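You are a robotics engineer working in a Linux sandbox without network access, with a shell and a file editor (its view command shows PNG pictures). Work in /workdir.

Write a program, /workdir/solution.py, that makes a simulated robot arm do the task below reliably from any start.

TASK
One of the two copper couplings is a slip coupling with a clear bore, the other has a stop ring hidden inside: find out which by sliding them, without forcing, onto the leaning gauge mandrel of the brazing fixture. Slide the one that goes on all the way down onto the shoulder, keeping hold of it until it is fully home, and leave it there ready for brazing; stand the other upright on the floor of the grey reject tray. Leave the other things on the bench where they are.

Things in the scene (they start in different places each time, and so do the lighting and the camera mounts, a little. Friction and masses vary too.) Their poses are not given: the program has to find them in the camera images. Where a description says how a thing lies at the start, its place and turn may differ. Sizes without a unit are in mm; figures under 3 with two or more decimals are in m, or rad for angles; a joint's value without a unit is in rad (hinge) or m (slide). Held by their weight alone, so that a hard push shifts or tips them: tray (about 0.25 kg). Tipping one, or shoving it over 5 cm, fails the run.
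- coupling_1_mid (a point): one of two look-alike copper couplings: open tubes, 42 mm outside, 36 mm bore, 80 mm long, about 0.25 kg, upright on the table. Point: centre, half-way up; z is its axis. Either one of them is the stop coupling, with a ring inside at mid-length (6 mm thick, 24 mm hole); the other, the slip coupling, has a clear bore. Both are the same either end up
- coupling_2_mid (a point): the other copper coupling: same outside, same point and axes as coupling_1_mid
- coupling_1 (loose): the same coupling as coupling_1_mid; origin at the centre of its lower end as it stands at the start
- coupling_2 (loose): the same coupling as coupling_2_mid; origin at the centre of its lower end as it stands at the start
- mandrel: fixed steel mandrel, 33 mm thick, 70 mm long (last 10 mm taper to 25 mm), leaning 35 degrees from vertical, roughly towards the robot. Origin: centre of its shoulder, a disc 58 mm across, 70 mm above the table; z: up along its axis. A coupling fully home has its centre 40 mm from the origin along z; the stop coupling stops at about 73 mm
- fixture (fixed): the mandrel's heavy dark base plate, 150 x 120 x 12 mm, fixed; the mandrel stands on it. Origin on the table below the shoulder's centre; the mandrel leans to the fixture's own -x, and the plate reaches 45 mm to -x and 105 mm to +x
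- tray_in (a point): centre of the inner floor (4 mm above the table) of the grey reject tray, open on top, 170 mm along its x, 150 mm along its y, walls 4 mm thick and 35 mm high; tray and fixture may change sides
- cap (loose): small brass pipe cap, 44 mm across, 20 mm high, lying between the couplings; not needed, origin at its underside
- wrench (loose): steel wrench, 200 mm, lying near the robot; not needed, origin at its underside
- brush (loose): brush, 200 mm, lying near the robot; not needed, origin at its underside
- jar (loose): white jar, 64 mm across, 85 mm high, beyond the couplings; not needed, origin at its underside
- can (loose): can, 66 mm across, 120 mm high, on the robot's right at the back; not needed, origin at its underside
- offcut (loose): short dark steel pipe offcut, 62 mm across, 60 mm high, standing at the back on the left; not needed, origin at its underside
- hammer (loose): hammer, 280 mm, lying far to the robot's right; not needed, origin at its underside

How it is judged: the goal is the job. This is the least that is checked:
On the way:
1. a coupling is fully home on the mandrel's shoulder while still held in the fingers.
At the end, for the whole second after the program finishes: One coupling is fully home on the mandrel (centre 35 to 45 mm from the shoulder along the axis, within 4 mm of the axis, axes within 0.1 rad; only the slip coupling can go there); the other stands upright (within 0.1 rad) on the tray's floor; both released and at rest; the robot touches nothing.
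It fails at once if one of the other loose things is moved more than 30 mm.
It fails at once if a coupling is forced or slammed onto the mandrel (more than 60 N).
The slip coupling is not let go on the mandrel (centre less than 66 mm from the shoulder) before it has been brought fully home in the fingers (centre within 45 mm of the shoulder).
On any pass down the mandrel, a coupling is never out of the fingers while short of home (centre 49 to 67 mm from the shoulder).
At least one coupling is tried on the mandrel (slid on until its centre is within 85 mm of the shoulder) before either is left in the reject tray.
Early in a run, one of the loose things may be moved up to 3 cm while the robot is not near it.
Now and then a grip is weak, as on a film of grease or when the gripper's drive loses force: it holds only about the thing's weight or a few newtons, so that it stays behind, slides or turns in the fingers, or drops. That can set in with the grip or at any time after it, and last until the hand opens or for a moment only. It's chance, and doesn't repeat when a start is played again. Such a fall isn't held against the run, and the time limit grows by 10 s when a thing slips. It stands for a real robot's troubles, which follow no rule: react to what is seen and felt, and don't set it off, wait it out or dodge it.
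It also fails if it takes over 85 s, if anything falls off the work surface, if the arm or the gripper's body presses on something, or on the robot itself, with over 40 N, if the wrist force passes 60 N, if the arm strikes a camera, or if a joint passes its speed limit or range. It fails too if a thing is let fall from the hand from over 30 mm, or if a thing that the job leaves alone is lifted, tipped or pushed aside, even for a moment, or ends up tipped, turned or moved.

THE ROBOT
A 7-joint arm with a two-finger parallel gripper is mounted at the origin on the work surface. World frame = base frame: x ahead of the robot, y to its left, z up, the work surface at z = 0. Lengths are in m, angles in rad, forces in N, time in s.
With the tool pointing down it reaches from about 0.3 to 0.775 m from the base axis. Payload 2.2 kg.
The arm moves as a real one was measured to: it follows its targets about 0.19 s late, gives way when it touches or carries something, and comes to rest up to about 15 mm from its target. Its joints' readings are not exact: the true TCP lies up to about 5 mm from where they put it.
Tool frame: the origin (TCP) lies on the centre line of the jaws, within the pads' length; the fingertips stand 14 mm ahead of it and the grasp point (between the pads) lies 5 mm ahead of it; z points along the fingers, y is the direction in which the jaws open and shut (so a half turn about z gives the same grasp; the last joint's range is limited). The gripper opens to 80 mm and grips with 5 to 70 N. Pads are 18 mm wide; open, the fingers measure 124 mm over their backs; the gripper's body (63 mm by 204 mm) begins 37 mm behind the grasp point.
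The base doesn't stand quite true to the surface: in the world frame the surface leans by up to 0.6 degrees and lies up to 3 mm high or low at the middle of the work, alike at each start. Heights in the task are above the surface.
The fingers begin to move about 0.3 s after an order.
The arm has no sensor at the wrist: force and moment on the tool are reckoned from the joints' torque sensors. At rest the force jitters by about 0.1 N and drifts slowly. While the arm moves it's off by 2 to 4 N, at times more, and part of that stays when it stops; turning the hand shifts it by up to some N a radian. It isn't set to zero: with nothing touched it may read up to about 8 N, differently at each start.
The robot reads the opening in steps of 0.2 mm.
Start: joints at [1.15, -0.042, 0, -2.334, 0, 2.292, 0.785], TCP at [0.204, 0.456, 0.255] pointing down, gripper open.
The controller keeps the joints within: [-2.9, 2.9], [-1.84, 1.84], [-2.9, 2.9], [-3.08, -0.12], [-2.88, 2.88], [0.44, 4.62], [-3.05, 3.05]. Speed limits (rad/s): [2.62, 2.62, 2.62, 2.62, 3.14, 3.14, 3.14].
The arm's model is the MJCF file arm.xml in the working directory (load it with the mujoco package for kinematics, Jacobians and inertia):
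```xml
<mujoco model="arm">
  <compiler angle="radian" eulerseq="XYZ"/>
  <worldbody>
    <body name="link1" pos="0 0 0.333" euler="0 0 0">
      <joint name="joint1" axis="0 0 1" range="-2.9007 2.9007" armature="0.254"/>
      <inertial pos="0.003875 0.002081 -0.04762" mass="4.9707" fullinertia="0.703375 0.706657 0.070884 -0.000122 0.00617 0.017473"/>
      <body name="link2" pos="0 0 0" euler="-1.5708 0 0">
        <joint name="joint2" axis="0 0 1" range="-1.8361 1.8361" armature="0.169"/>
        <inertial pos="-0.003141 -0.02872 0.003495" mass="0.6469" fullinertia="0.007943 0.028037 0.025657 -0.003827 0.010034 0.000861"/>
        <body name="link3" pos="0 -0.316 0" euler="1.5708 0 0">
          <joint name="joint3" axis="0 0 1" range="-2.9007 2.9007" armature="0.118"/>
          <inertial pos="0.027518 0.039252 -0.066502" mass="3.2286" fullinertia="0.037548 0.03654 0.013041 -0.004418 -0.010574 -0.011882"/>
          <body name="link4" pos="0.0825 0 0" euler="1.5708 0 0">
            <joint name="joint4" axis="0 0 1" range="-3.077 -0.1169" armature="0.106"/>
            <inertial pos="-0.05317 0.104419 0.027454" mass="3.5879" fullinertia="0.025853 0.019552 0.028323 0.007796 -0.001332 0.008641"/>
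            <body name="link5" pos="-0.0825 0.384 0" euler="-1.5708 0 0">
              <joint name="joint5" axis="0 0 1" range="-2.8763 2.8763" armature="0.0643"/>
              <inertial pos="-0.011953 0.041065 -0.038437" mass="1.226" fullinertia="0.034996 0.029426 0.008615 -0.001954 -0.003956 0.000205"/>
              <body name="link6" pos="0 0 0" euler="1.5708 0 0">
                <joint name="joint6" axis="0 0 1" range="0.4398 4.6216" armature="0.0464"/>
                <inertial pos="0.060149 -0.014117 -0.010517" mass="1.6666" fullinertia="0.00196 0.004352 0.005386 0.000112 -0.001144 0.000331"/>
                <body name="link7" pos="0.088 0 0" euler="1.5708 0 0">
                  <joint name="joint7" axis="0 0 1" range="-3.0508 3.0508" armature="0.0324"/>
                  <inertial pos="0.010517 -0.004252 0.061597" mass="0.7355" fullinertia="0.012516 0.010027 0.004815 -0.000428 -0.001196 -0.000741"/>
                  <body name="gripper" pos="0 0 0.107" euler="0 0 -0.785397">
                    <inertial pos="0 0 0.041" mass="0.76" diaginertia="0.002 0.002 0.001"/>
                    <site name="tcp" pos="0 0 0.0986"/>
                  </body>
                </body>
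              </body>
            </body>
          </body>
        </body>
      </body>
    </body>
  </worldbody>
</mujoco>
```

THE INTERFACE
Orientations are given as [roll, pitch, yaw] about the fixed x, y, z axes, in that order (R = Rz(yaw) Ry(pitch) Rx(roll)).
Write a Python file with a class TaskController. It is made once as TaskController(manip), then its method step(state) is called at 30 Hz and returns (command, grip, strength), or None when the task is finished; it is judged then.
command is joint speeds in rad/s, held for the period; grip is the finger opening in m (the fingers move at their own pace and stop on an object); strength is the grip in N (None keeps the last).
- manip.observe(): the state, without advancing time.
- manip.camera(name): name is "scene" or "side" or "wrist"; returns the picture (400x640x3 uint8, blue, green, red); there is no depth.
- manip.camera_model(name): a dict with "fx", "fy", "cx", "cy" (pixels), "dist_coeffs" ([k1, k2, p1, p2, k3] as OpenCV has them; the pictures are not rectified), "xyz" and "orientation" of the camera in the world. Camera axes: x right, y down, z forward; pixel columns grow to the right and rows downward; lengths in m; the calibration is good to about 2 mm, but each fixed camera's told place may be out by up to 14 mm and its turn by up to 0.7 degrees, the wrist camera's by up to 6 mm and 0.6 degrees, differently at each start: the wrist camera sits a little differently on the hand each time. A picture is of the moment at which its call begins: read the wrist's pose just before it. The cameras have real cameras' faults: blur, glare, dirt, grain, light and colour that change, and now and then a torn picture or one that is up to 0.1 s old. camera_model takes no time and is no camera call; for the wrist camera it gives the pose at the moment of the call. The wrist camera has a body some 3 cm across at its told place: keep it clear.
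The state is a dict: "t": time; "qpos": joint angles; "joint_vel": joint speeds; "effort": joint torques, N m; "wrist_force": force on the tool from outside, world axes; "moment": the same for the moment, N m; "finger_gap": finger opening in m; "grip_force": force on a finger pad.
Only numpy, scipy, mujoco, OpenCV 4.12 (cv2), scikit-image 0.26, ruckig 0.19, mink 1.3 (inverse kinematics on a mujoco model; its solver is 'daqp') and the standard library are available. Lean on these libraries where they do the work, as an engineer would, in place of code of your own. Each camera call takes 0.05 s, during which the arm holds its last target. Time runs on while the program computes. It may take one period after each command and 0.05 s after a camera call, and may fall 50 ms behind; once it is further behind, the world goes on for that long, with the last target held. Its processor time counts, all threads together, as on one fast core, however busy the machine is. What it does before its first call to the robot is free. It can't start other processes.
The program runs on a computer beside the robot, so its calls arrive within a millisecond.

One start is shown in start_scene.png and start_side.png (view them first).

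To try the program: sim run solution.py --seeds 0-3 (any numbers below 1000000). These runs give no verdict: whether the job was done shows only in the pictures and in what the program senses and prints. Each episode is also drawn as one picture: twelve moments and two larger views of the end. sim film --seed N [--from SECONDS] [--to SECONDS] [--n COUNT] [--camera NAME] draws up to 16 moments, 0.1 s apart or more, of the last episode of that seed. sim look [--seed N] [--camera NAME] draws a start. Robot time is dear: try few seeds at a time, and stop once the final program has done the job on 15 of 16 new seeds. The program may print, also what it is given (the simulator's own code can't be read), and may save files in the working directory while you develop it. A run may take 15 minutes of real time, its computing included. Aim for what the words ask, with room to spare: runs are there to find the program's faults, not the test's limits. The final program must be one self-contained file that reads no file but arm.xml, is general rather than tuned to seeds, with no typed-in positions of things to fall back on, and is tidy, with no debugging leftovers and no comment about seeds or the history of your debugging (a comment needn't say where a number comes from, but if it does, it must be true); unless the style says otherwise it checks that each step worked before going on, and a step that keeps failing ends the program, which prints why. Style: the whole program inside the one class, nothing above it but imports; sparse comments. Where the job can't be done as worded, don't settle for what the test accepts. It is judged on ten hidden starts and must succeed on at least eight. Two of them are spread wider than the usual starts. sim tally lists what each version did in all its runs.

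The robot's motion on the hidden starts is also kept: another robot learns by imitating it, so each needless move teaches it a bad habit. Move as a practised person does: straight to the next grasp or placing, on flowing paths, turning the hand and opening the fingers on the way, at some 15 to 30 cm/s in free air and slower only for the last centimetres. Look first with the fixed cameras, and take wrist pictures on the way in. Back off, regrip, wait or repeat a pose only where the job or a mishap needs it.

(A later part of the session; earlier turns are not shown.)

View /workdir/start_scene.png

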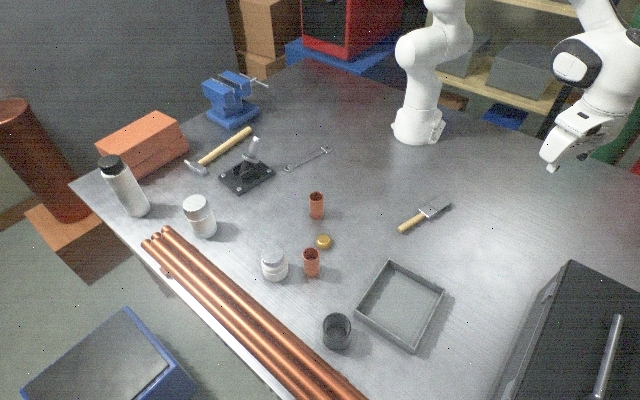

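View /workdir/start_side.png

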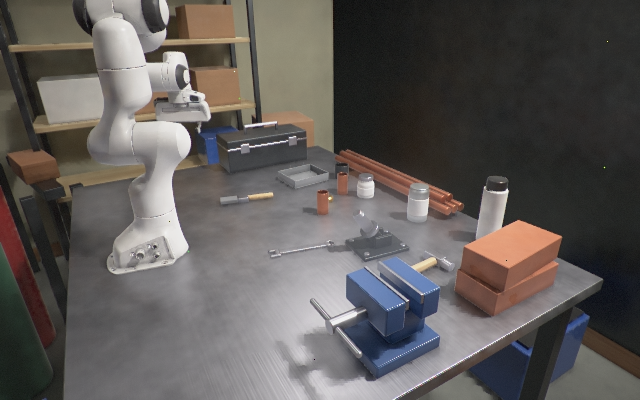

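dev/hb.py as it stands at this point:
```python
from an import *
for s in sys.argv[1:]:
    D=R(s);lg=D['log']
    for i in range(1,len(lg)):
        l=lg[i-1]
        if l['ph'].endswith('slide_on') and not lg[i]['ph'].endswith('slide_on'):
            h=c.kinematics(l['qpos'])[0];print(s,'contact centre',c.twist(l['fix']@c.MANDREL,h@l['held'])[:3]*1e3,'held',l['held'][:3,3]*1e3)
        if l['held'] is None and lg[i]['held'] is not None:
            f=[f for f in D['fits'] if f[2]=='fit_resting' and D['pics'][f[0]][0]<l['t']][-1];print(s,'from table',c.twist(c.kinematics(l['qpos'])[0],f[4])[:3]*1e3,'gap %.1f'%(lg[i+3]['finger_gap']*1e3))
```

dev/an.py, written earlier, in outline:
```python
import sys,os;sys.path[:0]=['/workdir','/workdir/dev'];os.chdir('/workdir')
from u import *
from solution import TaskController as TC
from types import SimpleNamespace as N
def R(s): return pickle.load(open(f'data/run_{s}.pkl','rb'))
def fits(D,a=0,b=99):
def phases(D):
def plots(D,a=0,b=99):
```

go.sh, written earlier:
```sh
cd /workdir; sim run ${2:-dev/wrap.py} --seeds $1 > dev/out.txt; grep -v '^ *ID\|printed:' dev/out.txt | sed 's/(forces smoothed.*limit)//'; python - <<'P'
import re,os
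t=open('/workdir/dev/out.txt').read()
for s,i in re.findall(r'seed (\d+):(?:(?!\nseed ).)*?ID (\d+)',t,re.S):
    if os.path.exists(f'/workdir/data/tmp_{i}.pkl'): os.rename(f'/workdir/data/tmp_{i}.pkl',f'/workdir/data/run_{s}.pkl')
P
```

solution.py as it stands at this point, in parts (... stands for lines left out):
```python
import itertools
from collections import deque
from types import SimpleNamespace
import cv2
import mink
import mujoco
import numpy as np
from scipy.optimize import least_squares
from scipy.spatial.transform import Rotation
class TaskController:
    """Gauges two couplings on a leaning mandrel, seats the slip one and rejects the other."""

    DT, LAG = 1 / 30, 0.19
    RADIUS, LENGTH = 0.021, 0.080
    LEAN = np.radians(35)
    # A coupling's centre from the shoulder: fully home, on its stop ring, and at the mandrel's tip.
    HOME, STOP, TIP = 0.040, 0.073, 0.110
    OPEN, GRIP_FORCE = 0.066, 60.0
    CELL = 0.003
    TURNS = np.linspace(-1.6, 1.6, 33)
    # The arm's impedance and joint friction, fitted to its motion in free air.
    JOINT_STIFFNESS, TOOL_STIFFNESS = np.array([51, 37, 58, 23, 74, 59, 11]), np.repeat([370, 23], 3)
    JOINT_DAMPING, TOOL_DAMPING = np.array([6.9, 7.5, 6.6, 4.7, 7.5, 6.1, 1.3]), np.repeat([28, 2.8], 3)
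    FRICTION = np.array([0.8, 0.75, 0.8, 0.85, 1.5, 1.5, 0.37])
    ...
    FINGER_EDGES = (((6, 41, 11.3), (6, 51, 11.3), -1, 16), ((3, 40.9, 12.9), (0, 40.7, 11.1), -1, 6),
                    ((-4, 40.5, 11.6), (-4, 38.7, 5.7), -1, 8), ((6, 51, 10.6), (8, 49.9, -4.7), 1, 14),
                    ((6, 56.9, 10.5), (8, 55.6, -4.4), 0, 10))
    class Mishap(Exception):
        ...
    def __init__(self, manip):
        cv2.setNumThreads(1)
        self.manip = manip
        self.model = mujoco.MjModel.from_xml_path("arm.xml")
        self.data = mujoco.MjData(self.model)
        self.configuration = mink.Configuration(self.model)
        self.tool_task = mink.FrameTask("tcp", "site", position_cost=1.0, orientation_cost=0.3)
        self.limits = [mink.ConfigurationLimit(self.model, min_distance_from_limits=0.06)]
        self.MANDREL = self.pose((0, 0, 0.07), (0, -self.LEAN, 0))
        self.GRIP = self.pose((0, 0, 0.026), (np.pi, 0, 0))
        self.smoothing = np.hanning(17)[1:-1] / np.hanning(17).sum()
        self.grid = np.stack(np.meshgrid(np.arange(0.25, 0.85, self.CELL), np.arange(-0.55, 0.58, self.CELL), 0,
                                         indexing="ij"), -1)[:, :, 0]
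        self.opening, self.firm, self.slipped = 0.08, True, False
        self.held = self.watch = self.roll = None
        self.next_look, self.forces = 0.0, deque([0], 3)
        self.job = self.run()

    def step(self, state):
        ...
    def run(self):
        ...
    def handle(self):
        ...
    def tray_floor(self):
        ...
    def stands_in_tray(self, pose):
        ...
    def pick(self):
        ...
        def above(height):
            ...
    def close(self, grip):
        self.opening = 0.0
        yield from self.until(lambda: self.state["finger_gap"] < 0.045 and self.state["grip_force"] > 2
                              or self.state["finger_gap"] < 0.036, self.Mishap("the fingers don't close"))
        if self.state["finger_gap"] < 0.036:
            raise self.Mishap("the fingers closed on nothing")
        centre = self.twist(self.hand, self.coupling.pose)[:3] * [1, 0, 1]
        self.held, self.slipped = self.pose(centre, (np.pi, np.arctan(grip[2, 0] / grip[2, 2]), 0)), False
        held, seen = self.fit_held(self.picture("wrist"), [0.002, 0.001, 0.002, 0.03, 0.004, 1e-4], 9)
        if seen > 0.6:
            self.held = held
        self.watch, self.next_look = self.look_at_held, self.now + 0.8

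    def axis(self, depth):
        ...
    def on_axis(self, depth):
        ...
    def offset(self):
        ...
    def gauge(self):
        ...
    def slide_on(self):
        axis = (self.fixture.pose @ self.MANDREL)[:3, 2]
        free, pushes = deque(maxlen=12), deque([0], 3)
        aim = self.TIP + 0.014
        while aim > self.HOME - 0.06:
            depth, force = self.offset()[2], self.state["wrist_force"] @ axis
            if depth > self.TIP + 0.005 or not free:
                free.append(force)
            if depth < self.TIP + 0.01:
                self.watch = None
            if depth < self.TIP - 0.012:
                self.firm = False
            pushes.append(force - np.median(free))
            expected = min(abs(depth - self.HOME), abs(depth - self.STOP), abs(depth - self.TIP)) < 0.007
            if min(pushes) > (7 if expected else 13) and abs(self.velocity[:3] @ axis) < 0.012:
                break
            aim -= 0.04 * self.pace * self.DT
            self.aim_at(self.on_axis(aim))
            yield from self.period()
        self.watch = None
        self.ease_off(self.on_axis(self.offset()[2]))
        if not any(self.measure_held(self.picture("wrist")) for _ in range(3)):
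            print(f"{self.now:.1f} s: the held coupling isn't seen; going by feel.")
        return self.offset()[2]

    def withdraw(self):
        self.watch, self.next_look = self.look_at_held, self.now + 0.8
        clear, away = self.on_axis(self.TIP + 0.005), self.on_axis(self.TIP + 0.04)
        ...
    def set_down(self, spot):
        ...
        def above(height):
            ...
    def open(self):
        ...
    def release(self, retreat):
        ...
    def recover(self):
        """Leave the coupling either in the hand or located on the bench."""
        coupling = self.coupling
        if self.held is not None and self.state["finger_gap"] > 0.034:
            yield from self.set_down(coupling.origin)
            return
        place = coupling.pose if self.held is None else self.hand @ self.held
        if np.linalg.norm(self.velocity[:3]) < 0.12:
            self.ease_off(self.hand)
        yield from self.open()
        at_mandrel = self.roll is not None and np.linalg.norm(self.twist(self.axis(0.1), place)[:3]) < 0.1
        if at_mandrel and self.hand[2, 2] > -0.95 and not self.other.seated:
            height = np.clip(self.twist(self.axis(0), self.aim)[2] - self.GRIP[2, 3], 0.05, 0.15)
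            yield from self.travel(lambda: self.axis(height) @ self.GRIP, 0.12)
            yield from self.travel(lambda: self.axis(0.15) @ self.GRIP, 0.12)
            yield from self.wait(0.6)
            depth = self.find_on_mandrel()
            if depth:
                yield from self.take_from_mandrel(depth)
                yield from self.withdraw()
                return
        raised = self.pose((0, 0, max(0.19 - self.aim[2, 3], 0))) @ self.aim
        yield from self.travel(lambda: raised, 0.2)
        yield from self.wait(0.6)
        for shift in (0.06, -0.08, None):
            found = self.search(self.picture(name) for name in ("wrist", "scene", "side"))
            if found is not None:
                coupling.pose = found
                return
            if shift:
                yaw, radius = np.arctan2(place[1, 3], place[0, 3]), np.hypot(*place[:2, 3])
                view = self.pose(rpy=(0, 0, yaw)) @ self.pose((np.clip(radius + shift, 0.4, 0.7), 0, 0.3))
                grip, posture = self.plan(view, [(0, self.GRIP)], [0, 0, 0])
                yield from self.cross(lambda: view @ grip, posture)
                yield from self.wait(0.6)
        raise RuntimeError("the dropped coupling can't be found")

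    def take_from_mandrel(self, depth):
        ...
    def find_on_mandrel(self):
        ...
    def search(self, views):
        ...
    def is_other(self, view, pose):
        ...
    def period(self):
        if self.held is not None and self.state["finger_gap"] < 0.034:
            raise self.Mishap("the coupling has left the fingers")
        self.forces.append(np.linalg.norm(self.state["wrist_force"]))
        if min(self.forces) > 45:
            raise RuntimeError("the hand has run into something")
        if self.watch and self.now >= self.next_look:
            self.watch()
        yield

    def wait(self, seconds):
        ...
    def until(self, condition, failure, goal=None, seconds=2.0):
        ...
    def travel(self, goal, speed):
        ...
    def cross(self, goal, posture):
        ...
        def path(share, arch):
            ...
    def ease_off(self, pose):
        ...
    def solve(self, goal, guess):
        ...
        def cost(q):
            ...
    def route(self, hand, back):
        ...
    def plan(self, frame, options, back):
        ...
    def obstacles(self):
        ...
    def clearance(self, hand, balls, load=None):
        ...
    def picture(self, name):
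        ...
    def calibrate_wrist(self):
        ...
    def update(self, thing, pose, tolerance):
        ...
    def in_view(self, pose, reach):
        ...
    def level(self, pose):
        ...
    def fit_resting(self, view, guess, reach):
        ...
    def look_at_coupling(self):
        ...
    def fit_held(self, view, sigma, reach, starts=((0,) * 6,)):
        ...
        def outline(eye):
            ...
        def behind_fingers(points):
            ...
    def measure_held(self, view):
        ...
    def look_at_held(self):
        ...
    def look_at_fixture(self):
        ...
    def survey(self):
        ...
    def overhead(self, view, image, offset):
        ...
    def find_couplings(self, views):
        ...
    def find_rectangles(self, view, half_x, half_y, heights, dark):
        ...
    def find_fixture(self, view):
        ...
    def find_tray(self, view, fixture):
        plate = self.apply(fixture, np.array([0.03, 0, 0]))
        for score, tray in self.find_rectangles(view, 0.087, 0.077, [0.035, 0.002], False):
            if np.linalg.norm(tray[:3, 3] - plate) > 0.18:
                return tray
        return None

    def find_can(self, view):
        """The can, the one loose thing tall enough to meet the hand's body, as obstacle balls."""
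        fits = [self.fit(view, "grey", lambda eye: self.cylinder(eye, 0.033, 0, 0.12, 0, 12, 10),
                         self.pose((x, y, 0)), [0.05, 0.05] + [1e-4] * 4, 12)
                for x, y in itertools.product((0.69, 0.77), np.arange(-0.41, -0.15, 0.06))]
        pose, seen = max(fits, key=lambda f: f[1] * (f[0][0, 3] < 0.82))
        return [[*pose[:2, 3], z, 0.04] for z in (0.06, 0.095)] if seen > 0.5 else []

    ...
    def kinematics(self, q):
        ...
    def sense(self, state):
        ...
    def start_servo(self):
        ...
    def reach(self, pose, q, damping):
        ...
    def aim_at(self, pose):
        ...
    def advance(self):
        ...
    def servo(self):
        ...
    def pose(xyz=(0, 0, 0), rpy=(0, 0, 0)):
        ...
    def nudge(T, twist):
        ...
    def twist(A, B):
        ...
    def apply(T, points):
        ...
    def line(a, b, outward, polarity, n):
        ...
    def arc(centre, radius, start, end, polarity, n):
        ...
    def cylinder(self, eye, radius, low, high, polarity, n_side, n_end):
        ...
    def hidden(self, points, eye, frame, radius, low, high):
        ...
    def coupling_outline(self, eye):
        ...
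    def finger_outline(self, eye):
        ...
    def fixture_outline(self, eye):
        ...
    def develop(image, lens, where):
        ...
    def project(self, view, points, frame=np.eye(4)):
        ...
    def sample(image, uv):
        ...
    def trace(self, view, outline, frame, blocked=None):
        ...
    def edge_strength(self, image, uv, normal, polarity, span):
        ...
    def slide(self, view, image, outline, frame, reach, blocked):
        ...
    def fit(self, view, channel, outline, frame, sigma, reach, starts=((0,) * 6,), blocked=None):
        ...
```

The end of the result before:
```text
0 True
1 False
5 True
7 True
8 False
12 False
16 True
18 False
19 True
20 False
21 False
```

```bash
cd /workdir; bash dev/go.sh 16,18 dev/weak.py; cd dev; python hb.py 16 18; python an.py 16 | head -1
```

View /workdir/dev/a.png

```text
seed 16: ran (26.78 s, 0.32 s of it while the program computed)
  peaks : {'wrist_N': 11.31, 'joint_speed': 0.44}
    inject 8.5
    Done: the slip coupling is home and the stop coupling stands in the tray.
seed 18: ran (20.09 s, 0.31 s of it while the program computed)
  peaks : {'wrist_N': 14.71, 'joint_speed': 0.43}
    inject 7.9
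    Done: the slip coupling is home and the stop coupling stands in the tray.
seed 16 drawn, picture: /workdir/pics/film_94_16.png
seed 18 drawn, picture: /workdir/pics/film_94_18.png
2 run
16 from table [-1.1 -0.2 24.2] gap 42.0
16 contact centre [ 0.2 -0.4 71.1] held [-0.6  0.1 23.9]
16 from table [-0.9 -0.6 25.1] gap 41.6
16 contact centre [ 0.8 -0.7 38. ] held [-0.   0.2 24.6]
18 from table [-1.1 -0.2 24.3] gap 41.8
18 contact centre [-0.   2.8 36.1] held [-0.7  0.2 24.6]
18 from table [-0.3  1.  23.5] gap 42.0
0.0 pick/cross | 2.4 pick/travel | 3.5 pick/until | 3.7 pick/close/until | 4.3 pick/travel | 4.9 gauge/cross | 6.4 gauge/travel | 7.0 gauge/until | 7.5 gauge/slide_on | 9.3 withdraw/travel | 10.1 set_down/cross | 12.5 set_down/travel | 13.1 set_down | 14.2 set_down/release/open/until | 14.7 set_down/release/travel | 15.4 pick/cross | 16.3 pick/travel | 17.5 pick/until | 17.8 pick/close/until | 18.4 pick/travel | 18.9 gauge/cross | 20.4 gauge/travel | 21.0 gauge/until | 21.1 gauge/slide_on | 23.9 release/open/until | 24.4 release/travel | 24.9 wait
```

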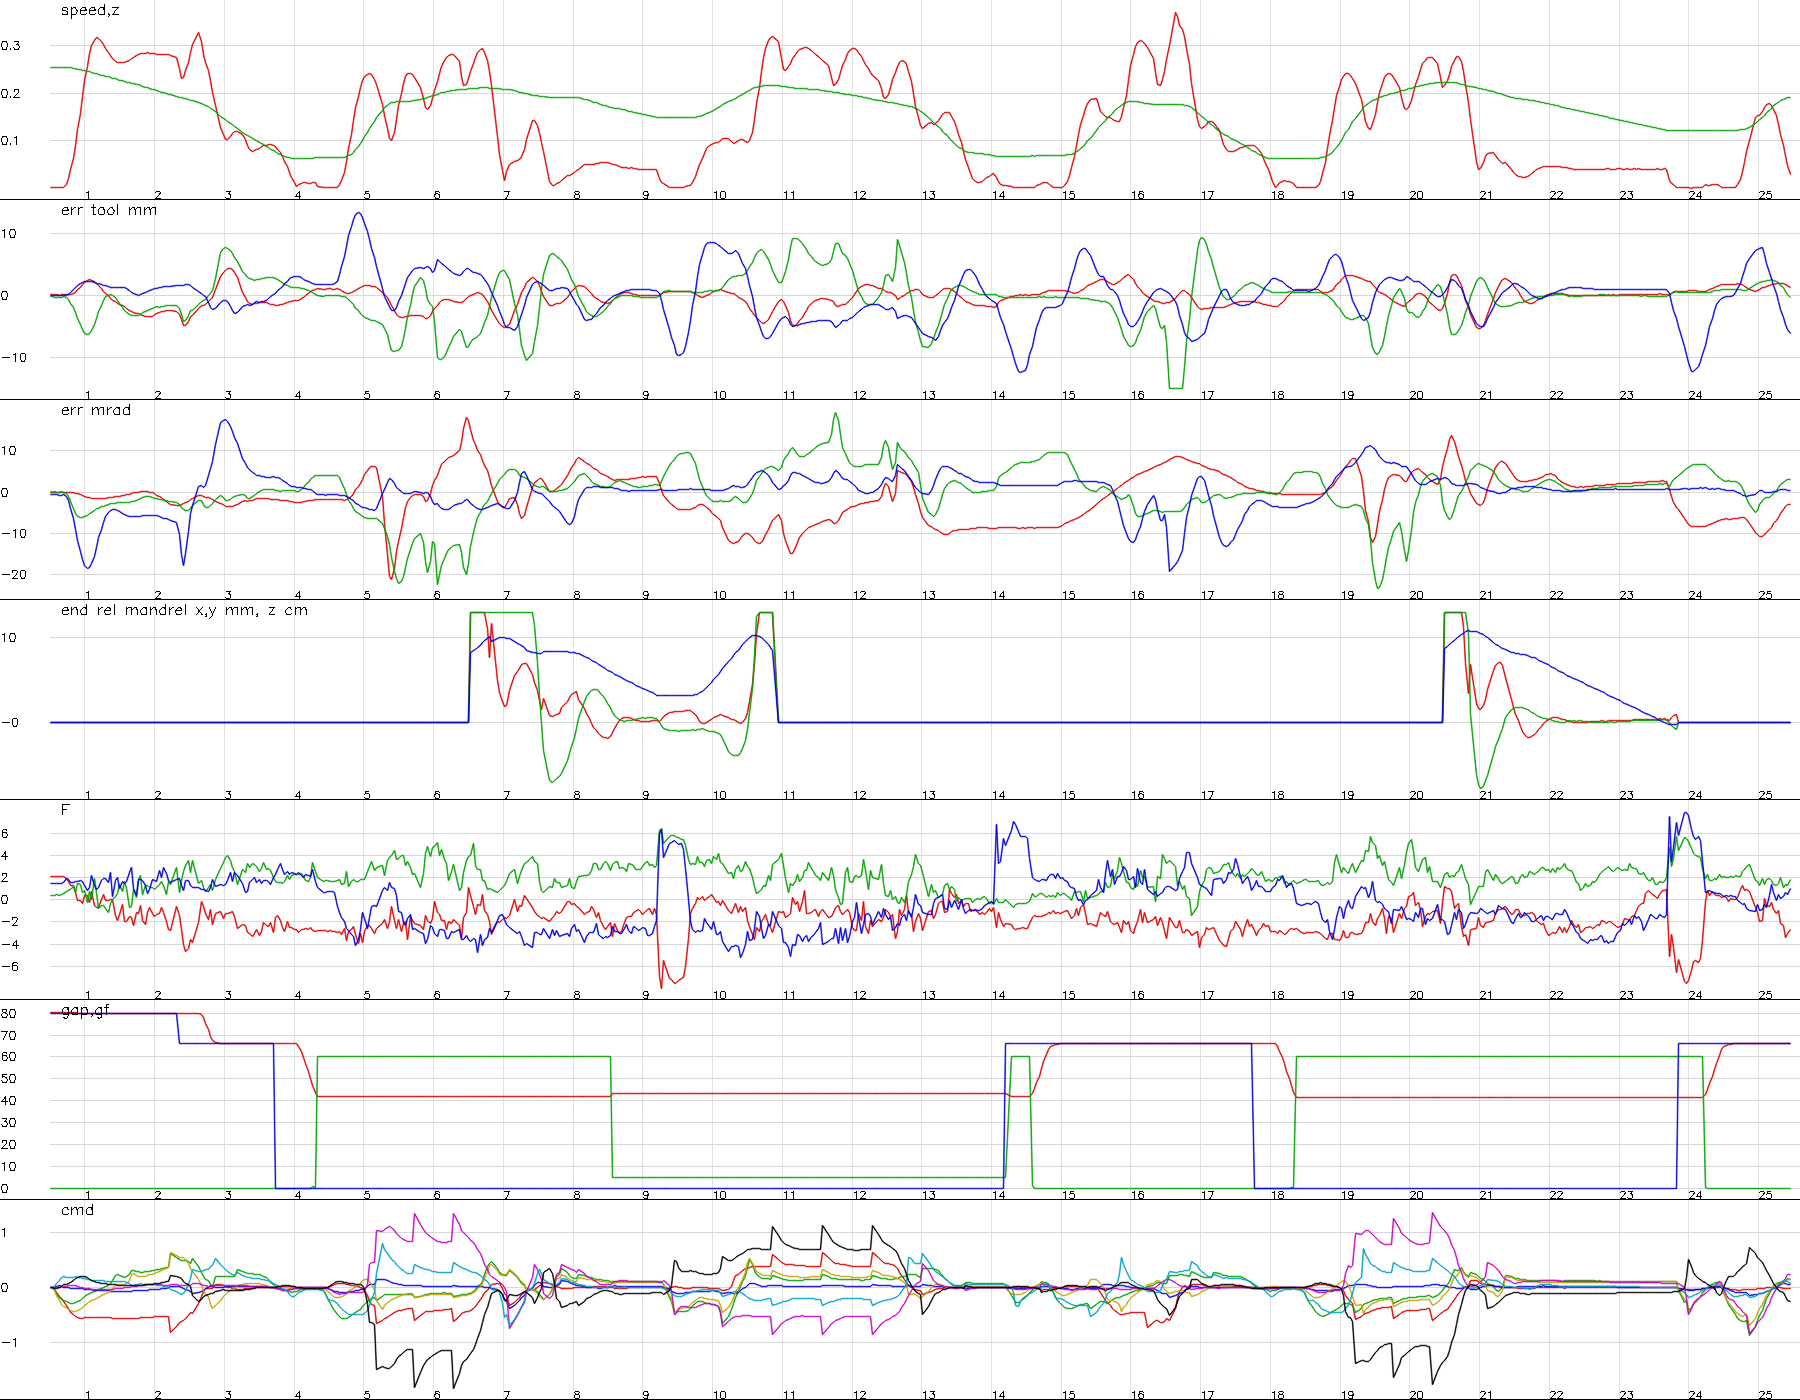

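```bash
cd /workdir/dev; python - <<'E'
from an import *
for s in (16,18):
    D=R(s);print([(round(l['finger_gap']*1e3,1),round(l['grip_force'],1)) for l in D['log'] if 7.8<l['t']<9.2][::3])
    print([(round(l['finger_gap']*1e3,1),round(l['grip_force'],1)) for l in D['log'] if 0.0405<l['finger_gap']<.047 and l['grip_force']<4])
E
```

```text
[(42.0, 60.0), (42.0, 60.0), (42.0, 60.0), (42.0, 60.0), (42.0, 60.0), (42.0, 60.0), (42.0, 60.0), (43.0, 5.0), (43.0, 5.0), (43.0, 5.0), (43.0, 5.0), (43.0, 5.0), (43.0, 5.0)]
[(46.9, 0.8), (43.7, 0.3), (43.3, 1.0), (45.5, 0.0), (46.9, 0.0), (43.7, 0.1), (42.8, 0.0), (45.1, 0.0)]
[(41.8, 60.0), (42.8, 5.0), (42.8, 5.0), (42.8, 5.0), (42.8, 5.0), (42.8, 5.0), (42.8, 5.0), (42.8, 5.0), (42.8, 5.0), (42.8, 5.0), (42.8, 5.0), (42.8, 5.0), (42.8, 5.0), (42.8, 5.0)]
[(46.9, 0.3), (43.7, 0.1), (43.3, 1.5), (45.3, 0.0), (46.9, 0.0), (43.7, 0.1), (43.3, 1.2), (45.5, 0.0)]
```

```bash
cd /workdir/dev; cat wrap.py > weak.py; cat >> weak.py <<'E'
    on=0
    def tamper(s,r):
        if s.on==0 and 'slide_on' in s.stack(): s.on=1;s.o=s.state['finger_gap']+.0003;print('inject',round(s.now,1))
        if s.on==1 and r[1]>.01: s.on=2
        if s.on==1: s.o+=np.clip(s.state['grip_force']-2.2,-1,2)*1.2e-5
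        return (r[0],s.o,5.0) if s.on==1 else r
E
cd ..; bash dev/go.sh 16,18 dev/weak.py; cd dev; python hb.py 16 18; python an.py 16 | head -1;python - <<'E'
from an import *
for s in (16,18):
    D=R(s);print([(round(l['t'],1),round(l['open']*1e3,2),round(l['grip_force'],1)) for l in D['log'] if 7<l['t']<12][::6])
E
```

```text
seed 16: ran (29.22 s, 0.3 s of it while the program computed)
  peaks : {'wrist_N': 14.87, 'joint_speed': 0.44}
    inject 7.5
    10.0 s: the coupling has slid -18 mm and turned 0.10 rad in the fingers.
    12.7 s: the coupling has slid 1 mm and turned 0.06 rad in the fingers.
    Done: the slip coupling is home and the stop coupling stands in the tray.
seed 18: ran (15.82 s, 0.32 s of it while the program computed)
  peaks : {'wrist_N': 17.61, 'joint_speed': 0.43}
    inject 6.9
    9.3 s: the held coupling isn't seen; going by feel.
    Stopped: the coupling doesn't come to rest on its base.
seed 16 drawn, picture: /workdir/pics/film_96_16.png
seed 18 drawn, picture: /workdir/pics/film_96_18.png
2 run
16 from table [-1.2 -0.2 24.2] gap 42.0
16 contact centre [ 6.2 -0.8 54.4] held [-0.6  0.  23.9]
16 from table [ -39.1 -365.6  107.2] gap 41.6
16 from table [-1.  -0.3 25.2] gap 41.6
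16 contact centre [ 0.9 -0.5 38.2] held [-0.3  0.2 24.9]
18 from table [-1.  -0.2 24.3] gap 41.8
18 contact centre [ 7.9  3.4 65. ] held [-0.7  0.1 24.5]
0.0 pick/cross | 2.3 pick/travel | 3.5 pick/until | 3.8 pick/close/until | 4.3 pick/travel | 4.9 gauge/cross | 6.5 gauge/travel | 7.0 gauge/until | 7.5 gauge/slide_on | 10.0 take_from_mandrel/open/until | 10.4 take_from_mandrel/travel | 10.8 take_from_mandrel/wait | 11.2 take_from_mandrel/close/until | 11.8 withdraw/travel | 12.6 set_down/cross | 15.0 set_down/travel | 15.6 set_down | 16.6 set_down/release/open/until | 17.1 set_down/release/travel | 17.8 pick/cross | 18.7 pick/travel | 19.9 pick/until | 20.1 pick/close/until | 20.8 pick/travel | 21.3 gauge/cross | 22.8 gauge/travel | 23.4 gauge/until | 23.5 gauge/slide_on | 26.3 release/open/until | 26.8 release/travel | 27.3 wait
[(7.0, 0.0, 60.0), (7.3, 0.0, 60.0), (7.5, np.float64(42.35), 60.0), (7.8, np.float64(42.49), 5.0), (8.0, np.float64(42.64), 5.0), (8.2, np.float64(42.78), 5.0), (8.4, np.float64(42.93), 5.0), (8.6, np.float64(43.07), 5.0), (8.8, np.float64(43.21), 4.3), (9.0, np.float64(43.29), 2.5), (9.2, np.float64(43.25), 1.1), (9.4, np.float64(43.17), 0.8), (9.6, np.float64(43.11), 1.4), (9.8, np.float64(43.08), 2.1), (10.1, 66.0, 2.0), (10.3, 66.0, 1.8), (10.5, 66.0, 0.0), (10.7, 66.0, 0.0), (10.9, 66.0, 0.0), (11.1, 66.0, 0.0), (11.3, 0.0, 0.0), (11.5, 0.0, 0.0), (11.7, 0.0, 0.0), (11.9, 0.0, 59.9)]
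[(7.1, np.float64(42.26), 5.0), (7.3, np.float64(42.41), 5.0), (7.5, np.float64(42.55), 5.0), (7.7, np.float64(42.7), 5.0), (7.9, np.float64(42.84), 5.0), (8.1, np.float64(42.98), 4.8), (8.3, np.float64(43.09), 2.9), (8.5, np.float64(43.06), 1.3), (8.7, np.float64(42.99), 0.0), (8.9, np.float64(43.07), 4.2), (9.1, np.float64(43.21), 7.2), (9.5, np.float64(43.36), 6.1), (9.7, np.float64(43.31), 0.0), (9.9, np.float64(43.24), 0.0), (10.1, np.float64(43.17), 0.0), (10.3, np.float64(43.09), 0.0), (10.5, np.float64(43.02), 0.0), (10.7, np.float64(42.95), 0.0), (11.0, np.float64(42.88), 0.0), (11.2, np.float64(42.81), 0.0), (11.4, np.float64(42.73), 0.0), (11.6, np.float64(42.66), 0.0), (11.8, np.float64(42.59), 0.0)]
```

```bash
cd /workdir/dev; python an.py 18 7.5 11; sim film --seed 18 --from 8.2 --to 10.4 --n 12 --camera wrist
```

View /workdir/dev/b.png

View /workdir/dev/a.png

```text
0.0 pick/cross | 2.3 pick/travel | 3.4 pick/until | 3.7 pick/close/until | 4.3 pick/travel | 4.8 gauge/cross | 5.8 gauge/travel | 6.5 gauge/until | 6.9 gauge/slide_on | 9.1 withdraw/travel | 10.1 set_down/cross | 12.1 set_down/travel | 12.8 set_down
15 9.13 fit_held [-0.  -0.1 -2.2 -1.5  7.8 -0. ] 0.30
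15 9.13 fit_held [  0.3  -0.4 -24.2 -36.9 195.    0. ] 0.53
16 9.18 fit_held [-0.  -0.2 -2.8 -4.8 19.1 -0. ] 0.25
16 9.18 fit_held [  0.3  -0.2 -13.7 -23.7 116.5  -0. ] 0.45
17 9.23 fit_held [-0.  -0.2 -1.6 -2.2 12.8 -0. ] 0.30
17 9.23 fit_held [  0.1  -0.3 -13.6 -25.3 117.9  -0. ] 0.46
18 10.12 fit_held [ -0.   -0.2  -3.   -5.4 107.7  -0. ] 0.24
18 10.12 fit_held [ -0.1   0.1   7.7   4.1 179.3   0. ] 0.55
19 10.83 fit_held [ -0.    0.3   2.4  14.1 103.    0. ] 0.04
19 10.83 fit_held [   0.1   -0.2    5.7   -9.  -687.6   -0. ] 0.19
picture: /workdir/dev/pics/part_1_18.png
```

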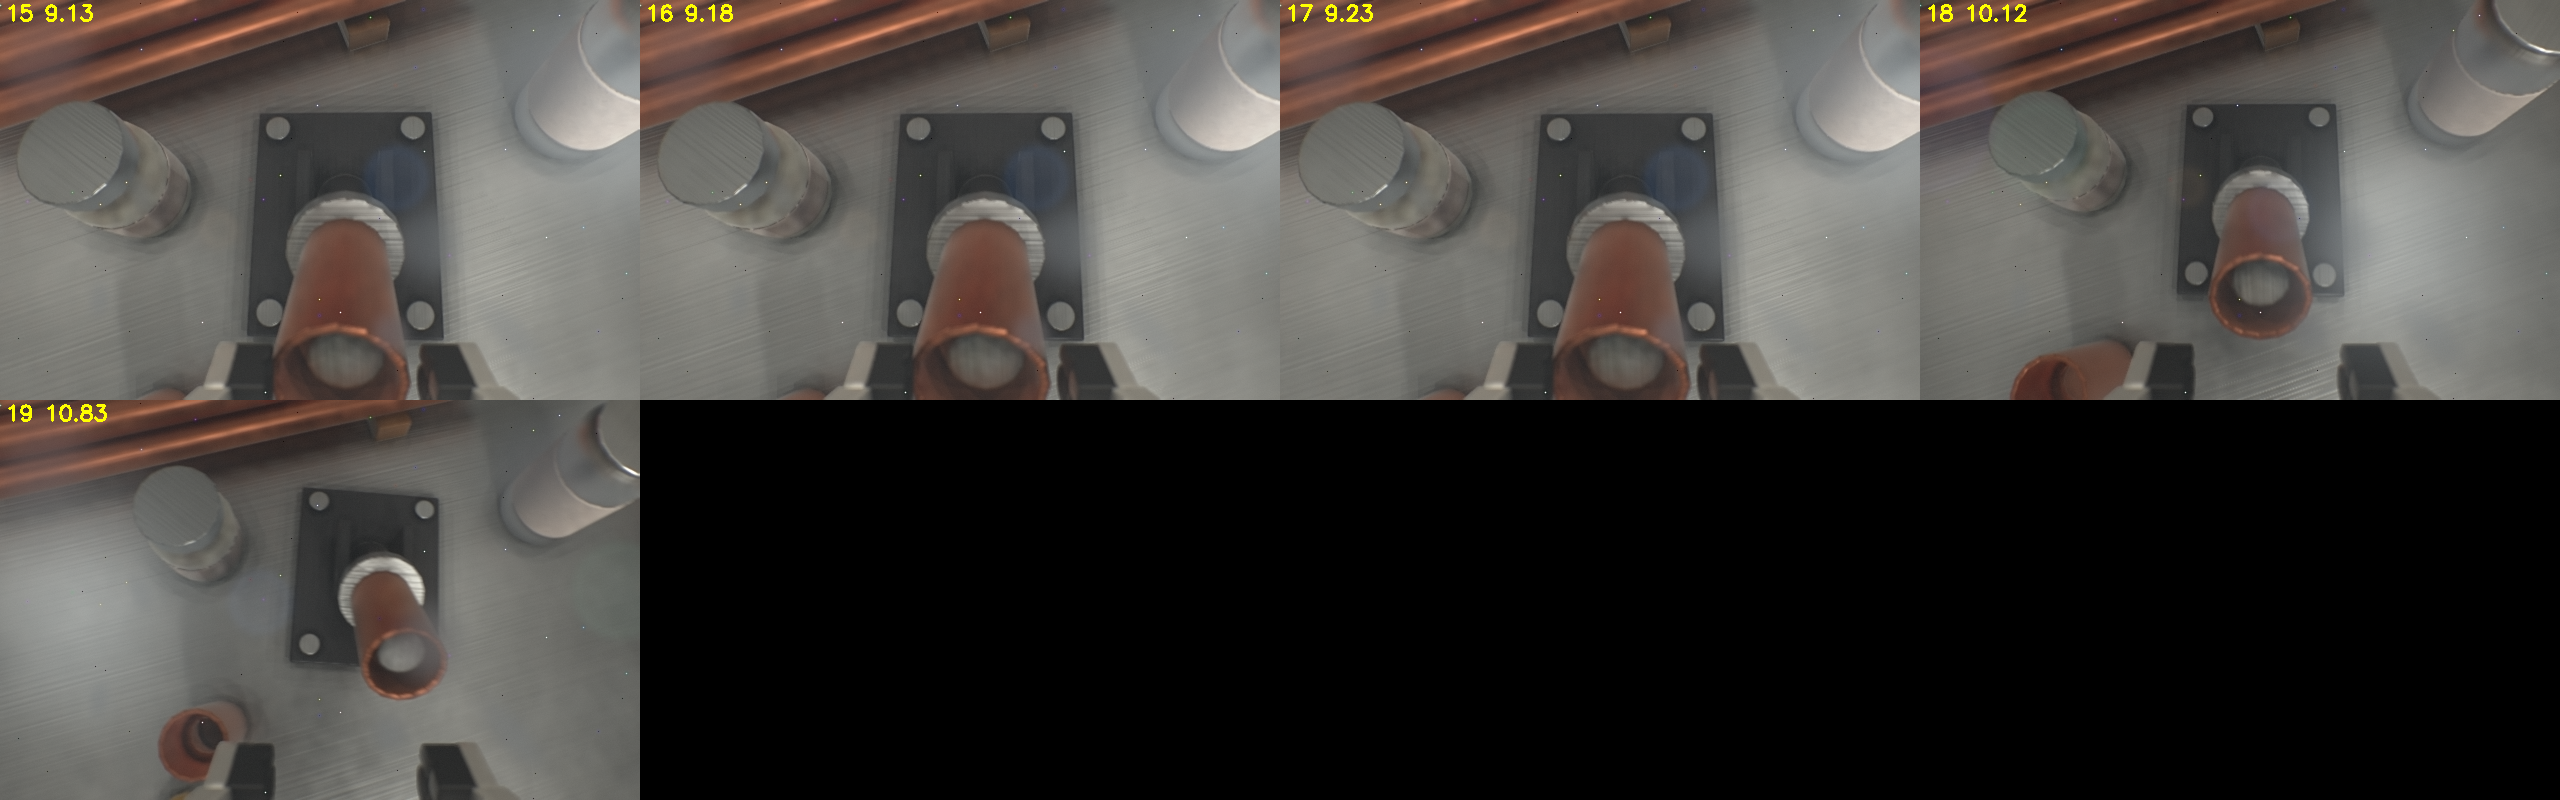

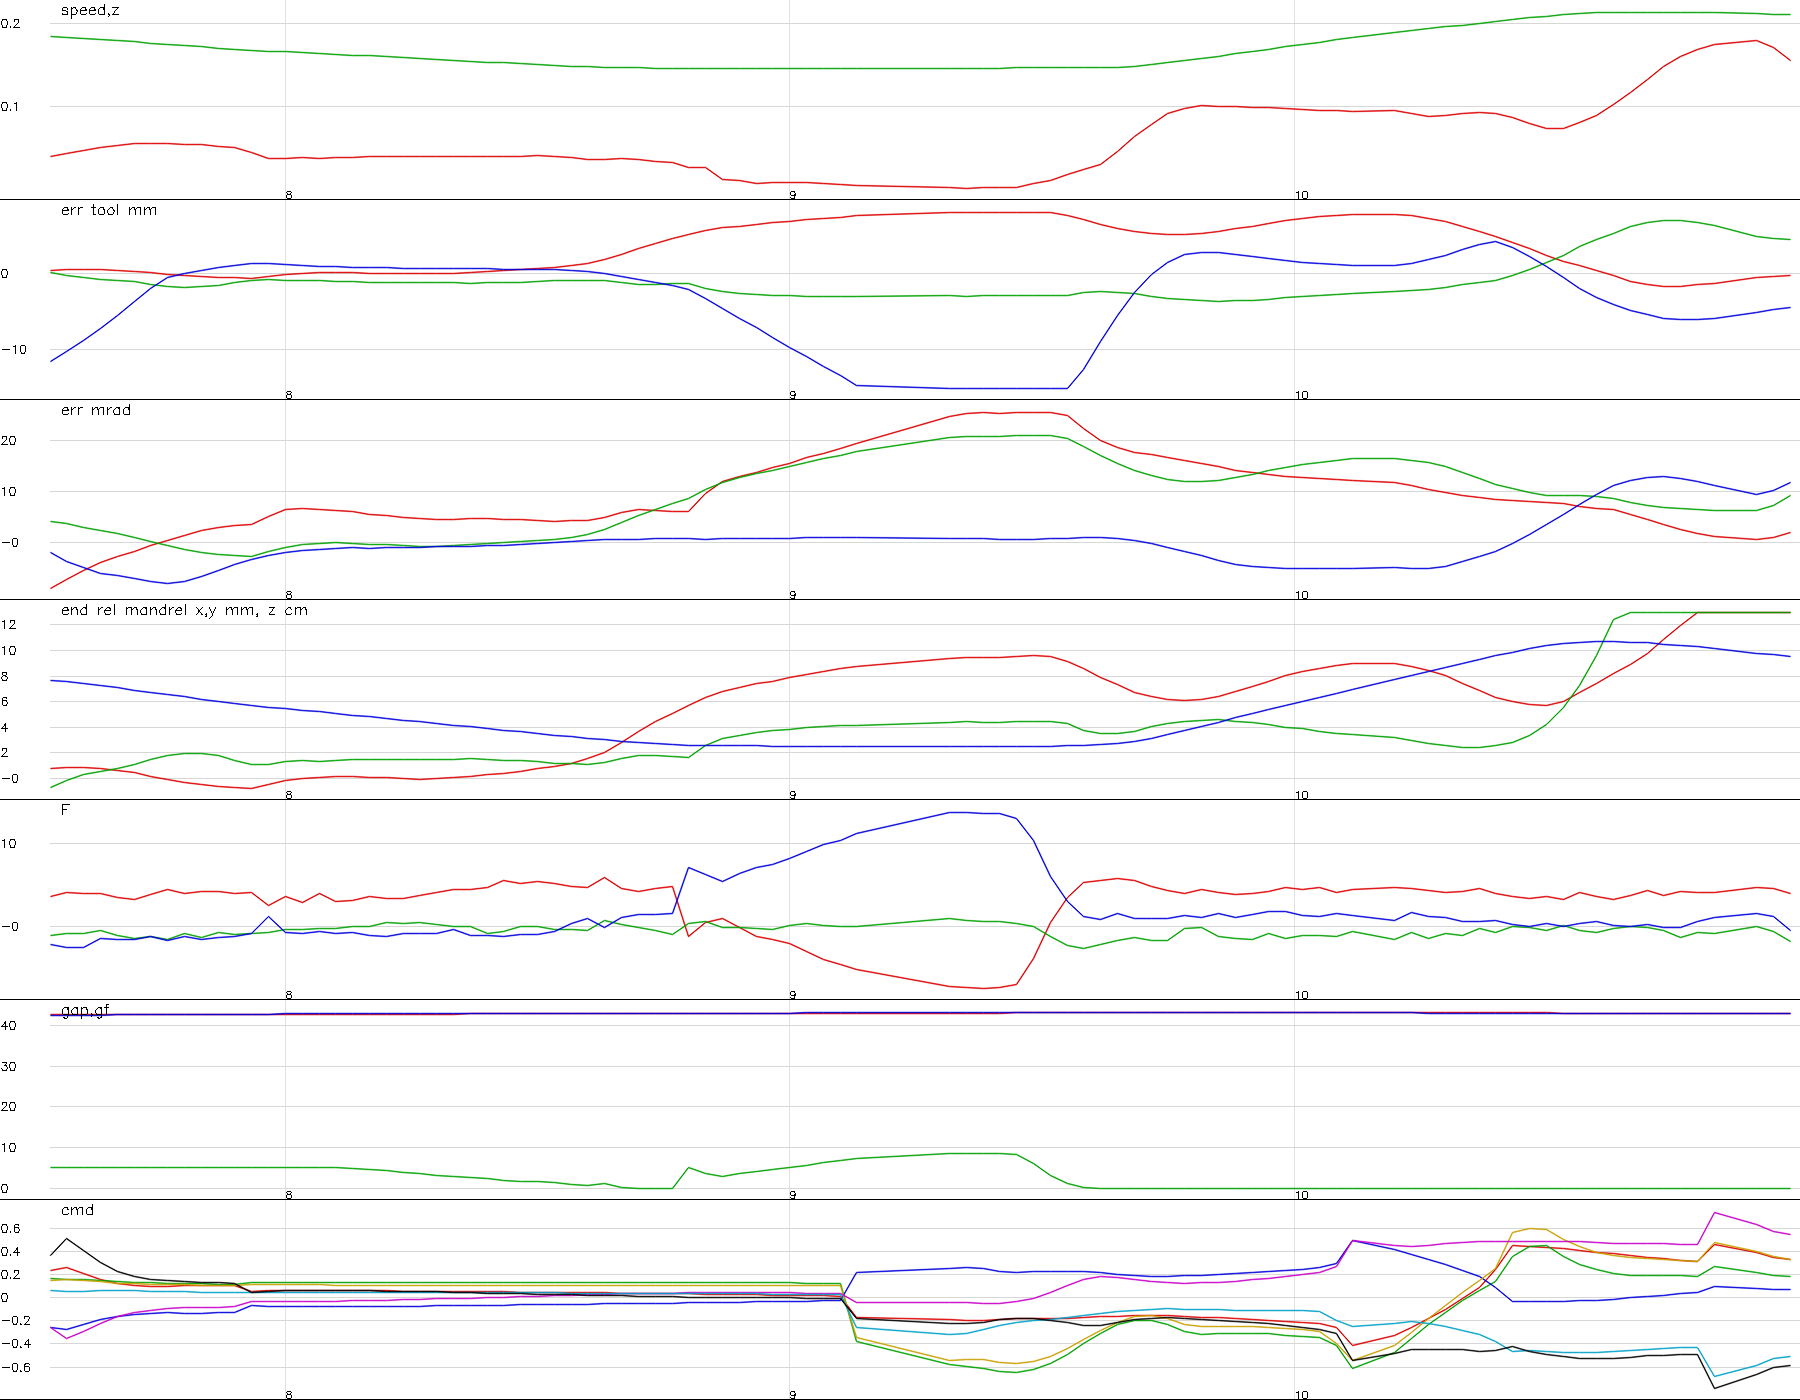

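```bash
cd /workdir && python - <<'E'
s=open('solution.py').read()
s=s.replace('''        if not any(self.measure_held(self.picture("wrist")) for _ in range(3)):
            print(f"{self.now:.1f} s: the held coupling isn't seen; going by feel.")
''','''        if not any(self.measure_held(self.picture("wrist")) for _ in range(3)):
            depth = self.find_on_mandrel()
            if depth and abs(depth - self.offset()[2]) > 0.008:
                self.coupling.pose, self.held = self.axis(depth), None
                raise self.Mishap("the coupling has slid out of the grip on the mandrel")
            print(f"{self.now:.1f} s: the held coupling isn't seen; going by feel.")
''')
s=s.replace("OPEN, GRIP_FORCE = 0.066, 60.0","OPEN, EMPTY, GRIP_FORCE = 0.066, 0.037, 60.0")
s=s.replace('''self.state["finger_gap"] < 0.036''','''self.state["finger_gap"] < self.EMPTY''').replace('''self.state["finger_gap"] > 0.034''','''self.state["finger_gap"] >= self.EMPTY''').replace('''self.state["finger_gap"] < 0.034''','''self.state["finger_gap"] < self.EMPTY''')
open('solution.py','w').write(s)
E
awk 'length>120{print FILENAME": "FNR}' solution.py; grep -n EMPTY solution.py
cd dev; python - <<'E'
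from an import *
for s,ts in ((18,(9.1,9.3)),(16,(9.8,10.1)),(46,(0,99)),(49,(0,99))):
    D=R(s)
    for k,(t,n,im,lens,pose,hand) in enumerate(D['pics']):
        l=min(D['log'],key=lambda l:abs(l['t']-t))
        if n!='wrist' or not ts[0]<t<ts[1] or (s>20 and not l['ph'].startswith('release/open')): continue
        v=c.develop(im,lens,pose);c.fixture=N(pose=l['fix']);c.roll=np.eye(4)
        for d in (c.STOP,c.HOME):
            p,q=c.fit(v,'copper',c.coupling_outline,c.axis(d),[0.002, 0.002, 0.004, 0.03, 0.03, 1e-4], 12);print(s,k,d,round(q,2),c.twist(c.axis(d),p)*1e3)
E
```

```text
21:    OPEN, EMPTY, GRIP_FORCE = 0.066, 0.037, 60.0
152:                              or self.state["finger_gap"] < self.EMPTY, self.Mishap("the fingers don't close"))
153:        if self.state["finger_gap"] < self.EMPTY:
289:        if self.held is not None and self.state["finger_gap"] >= self.EMPTY:
369:        if self.held is not None and self.state["finger_gap"] < self.EMPTY:
18 15 0.073 0.45 [ 0.6  3.5  0.  -2.4 -0.8 -0. ]
18 15 0.04 0.76 [ -1.4   3.    0.5 -33.4   7.3   0. ]
18 16 0.073 0.38 [ 0.8  3.4 -1.   3.5 -3.9 -0. ]
18 16 0.04 0.73 [ -1.3   3.4   0.2 -35.7  11.8   0. ]
18 17 0.073 0.44 [ 0.8  3.5 -0.9  1.  -3.5 -0. ]
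18 17 0.04 0.78 [ -1.3   3.2   0.4 -36.   14.1   0. ]
16 16 0.073 0.73 [ 0.4 -0.2 -2.  -3.6 -7.5 -0. ]
16 16 0.04 0.42 [-1.3 -0.4  0.1  6.1 -1.9  0. ]
46 16 0.073 0.47 [ 0.4  1.5 -1.3  4.5 -5.  -0. ]
46 16 0.04 0.98 [ -1.2   1.2  -2.4  -3.9 -12.1  -0. ]
49 16 0.073 0.44 [ 1.4 -1.  -1.6 -5.8 -7.8  0. ]
49 16 0.04 0.91 [ 0.2 -1.8 -2.4 -8.8 -7.1  0. ]
```

```bash
cd /workdir && python - <<'E'
s=open('solution.py').read()
s=s.replace("for score, tray in self.find_rectangles","for _, tray in self.find_rectangles")
s=s.replace('"""The can, the one loose thing tall enough to meet the hand\'s body, as obstacle balls."""','"""Search the back right of the bench for the can, tall enough to meet the hand; returns obstacle balls."""')
s=s.replace("self.held = self.watch = self.roll = None","self.coupling = self.other = self.held = self.watch = self.roll = None")
open('solution.py','w').write(s)
E
awk 'length>120{print FILENAME": "FNR}' solution.py; md5sum solution.py; sim run solution.py --seeds 100-103
```

```text
60ea04f4b828677cbe259cffaf4cfa59  solution.py
seed 100: ran (25.07 s, 0.31 s of it while the program computed)
  peaks (forces smoothed over 0.04 s; joint_speed as a share of its limit): {'wrist_N': 11.35, 'joint_speed': 0.43}
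  printed:
    Done: the slip coupling is home and the stop coupling stands in the tray.
seed 101: ran (21.74 s, 0.33 s of it while the program computed)
  peaks (forces smoothed over 0.04 s; joint_speed as a share of its limit): {'wrist_N': 17.71, 'joint_speed': 0.46}
  printed:
    Done: the slip coupling is home and the stop coupling stands in the tray.
seed 102: ran (21.16 s, 0.34 s of it while the program computed)
  peaks (forces smoothed over 0.04 s; joint_speed as a share of its limit): {'wrist_N': 10.43, 'joint_speed': 0.43}
  printed:
    Done: the slip coupling is home and the stop coupling stands in the tray.
seed 103: ran (28.52 s, 0.33 s of it while the program computed)
  peaks (forces smoothed over 0.04 s; joint_speed as a share of its limit): {'wrist_N': 14.43, 'joint_speed': 0.43}
  printed:
    Done: the slip coupling is home and the stop coupling stands in the tray.
seed 100 drawn, picture: /workdir/pics/film_100_100.png
seed 101 drawn, picture: /workdir/pics/film_100_101.png
seed 102 drawn, picture: /workdir/pics/film_100_102.png
seed 103 drawn, picture: /workdir/pics/film_100_103.png
4 run
```

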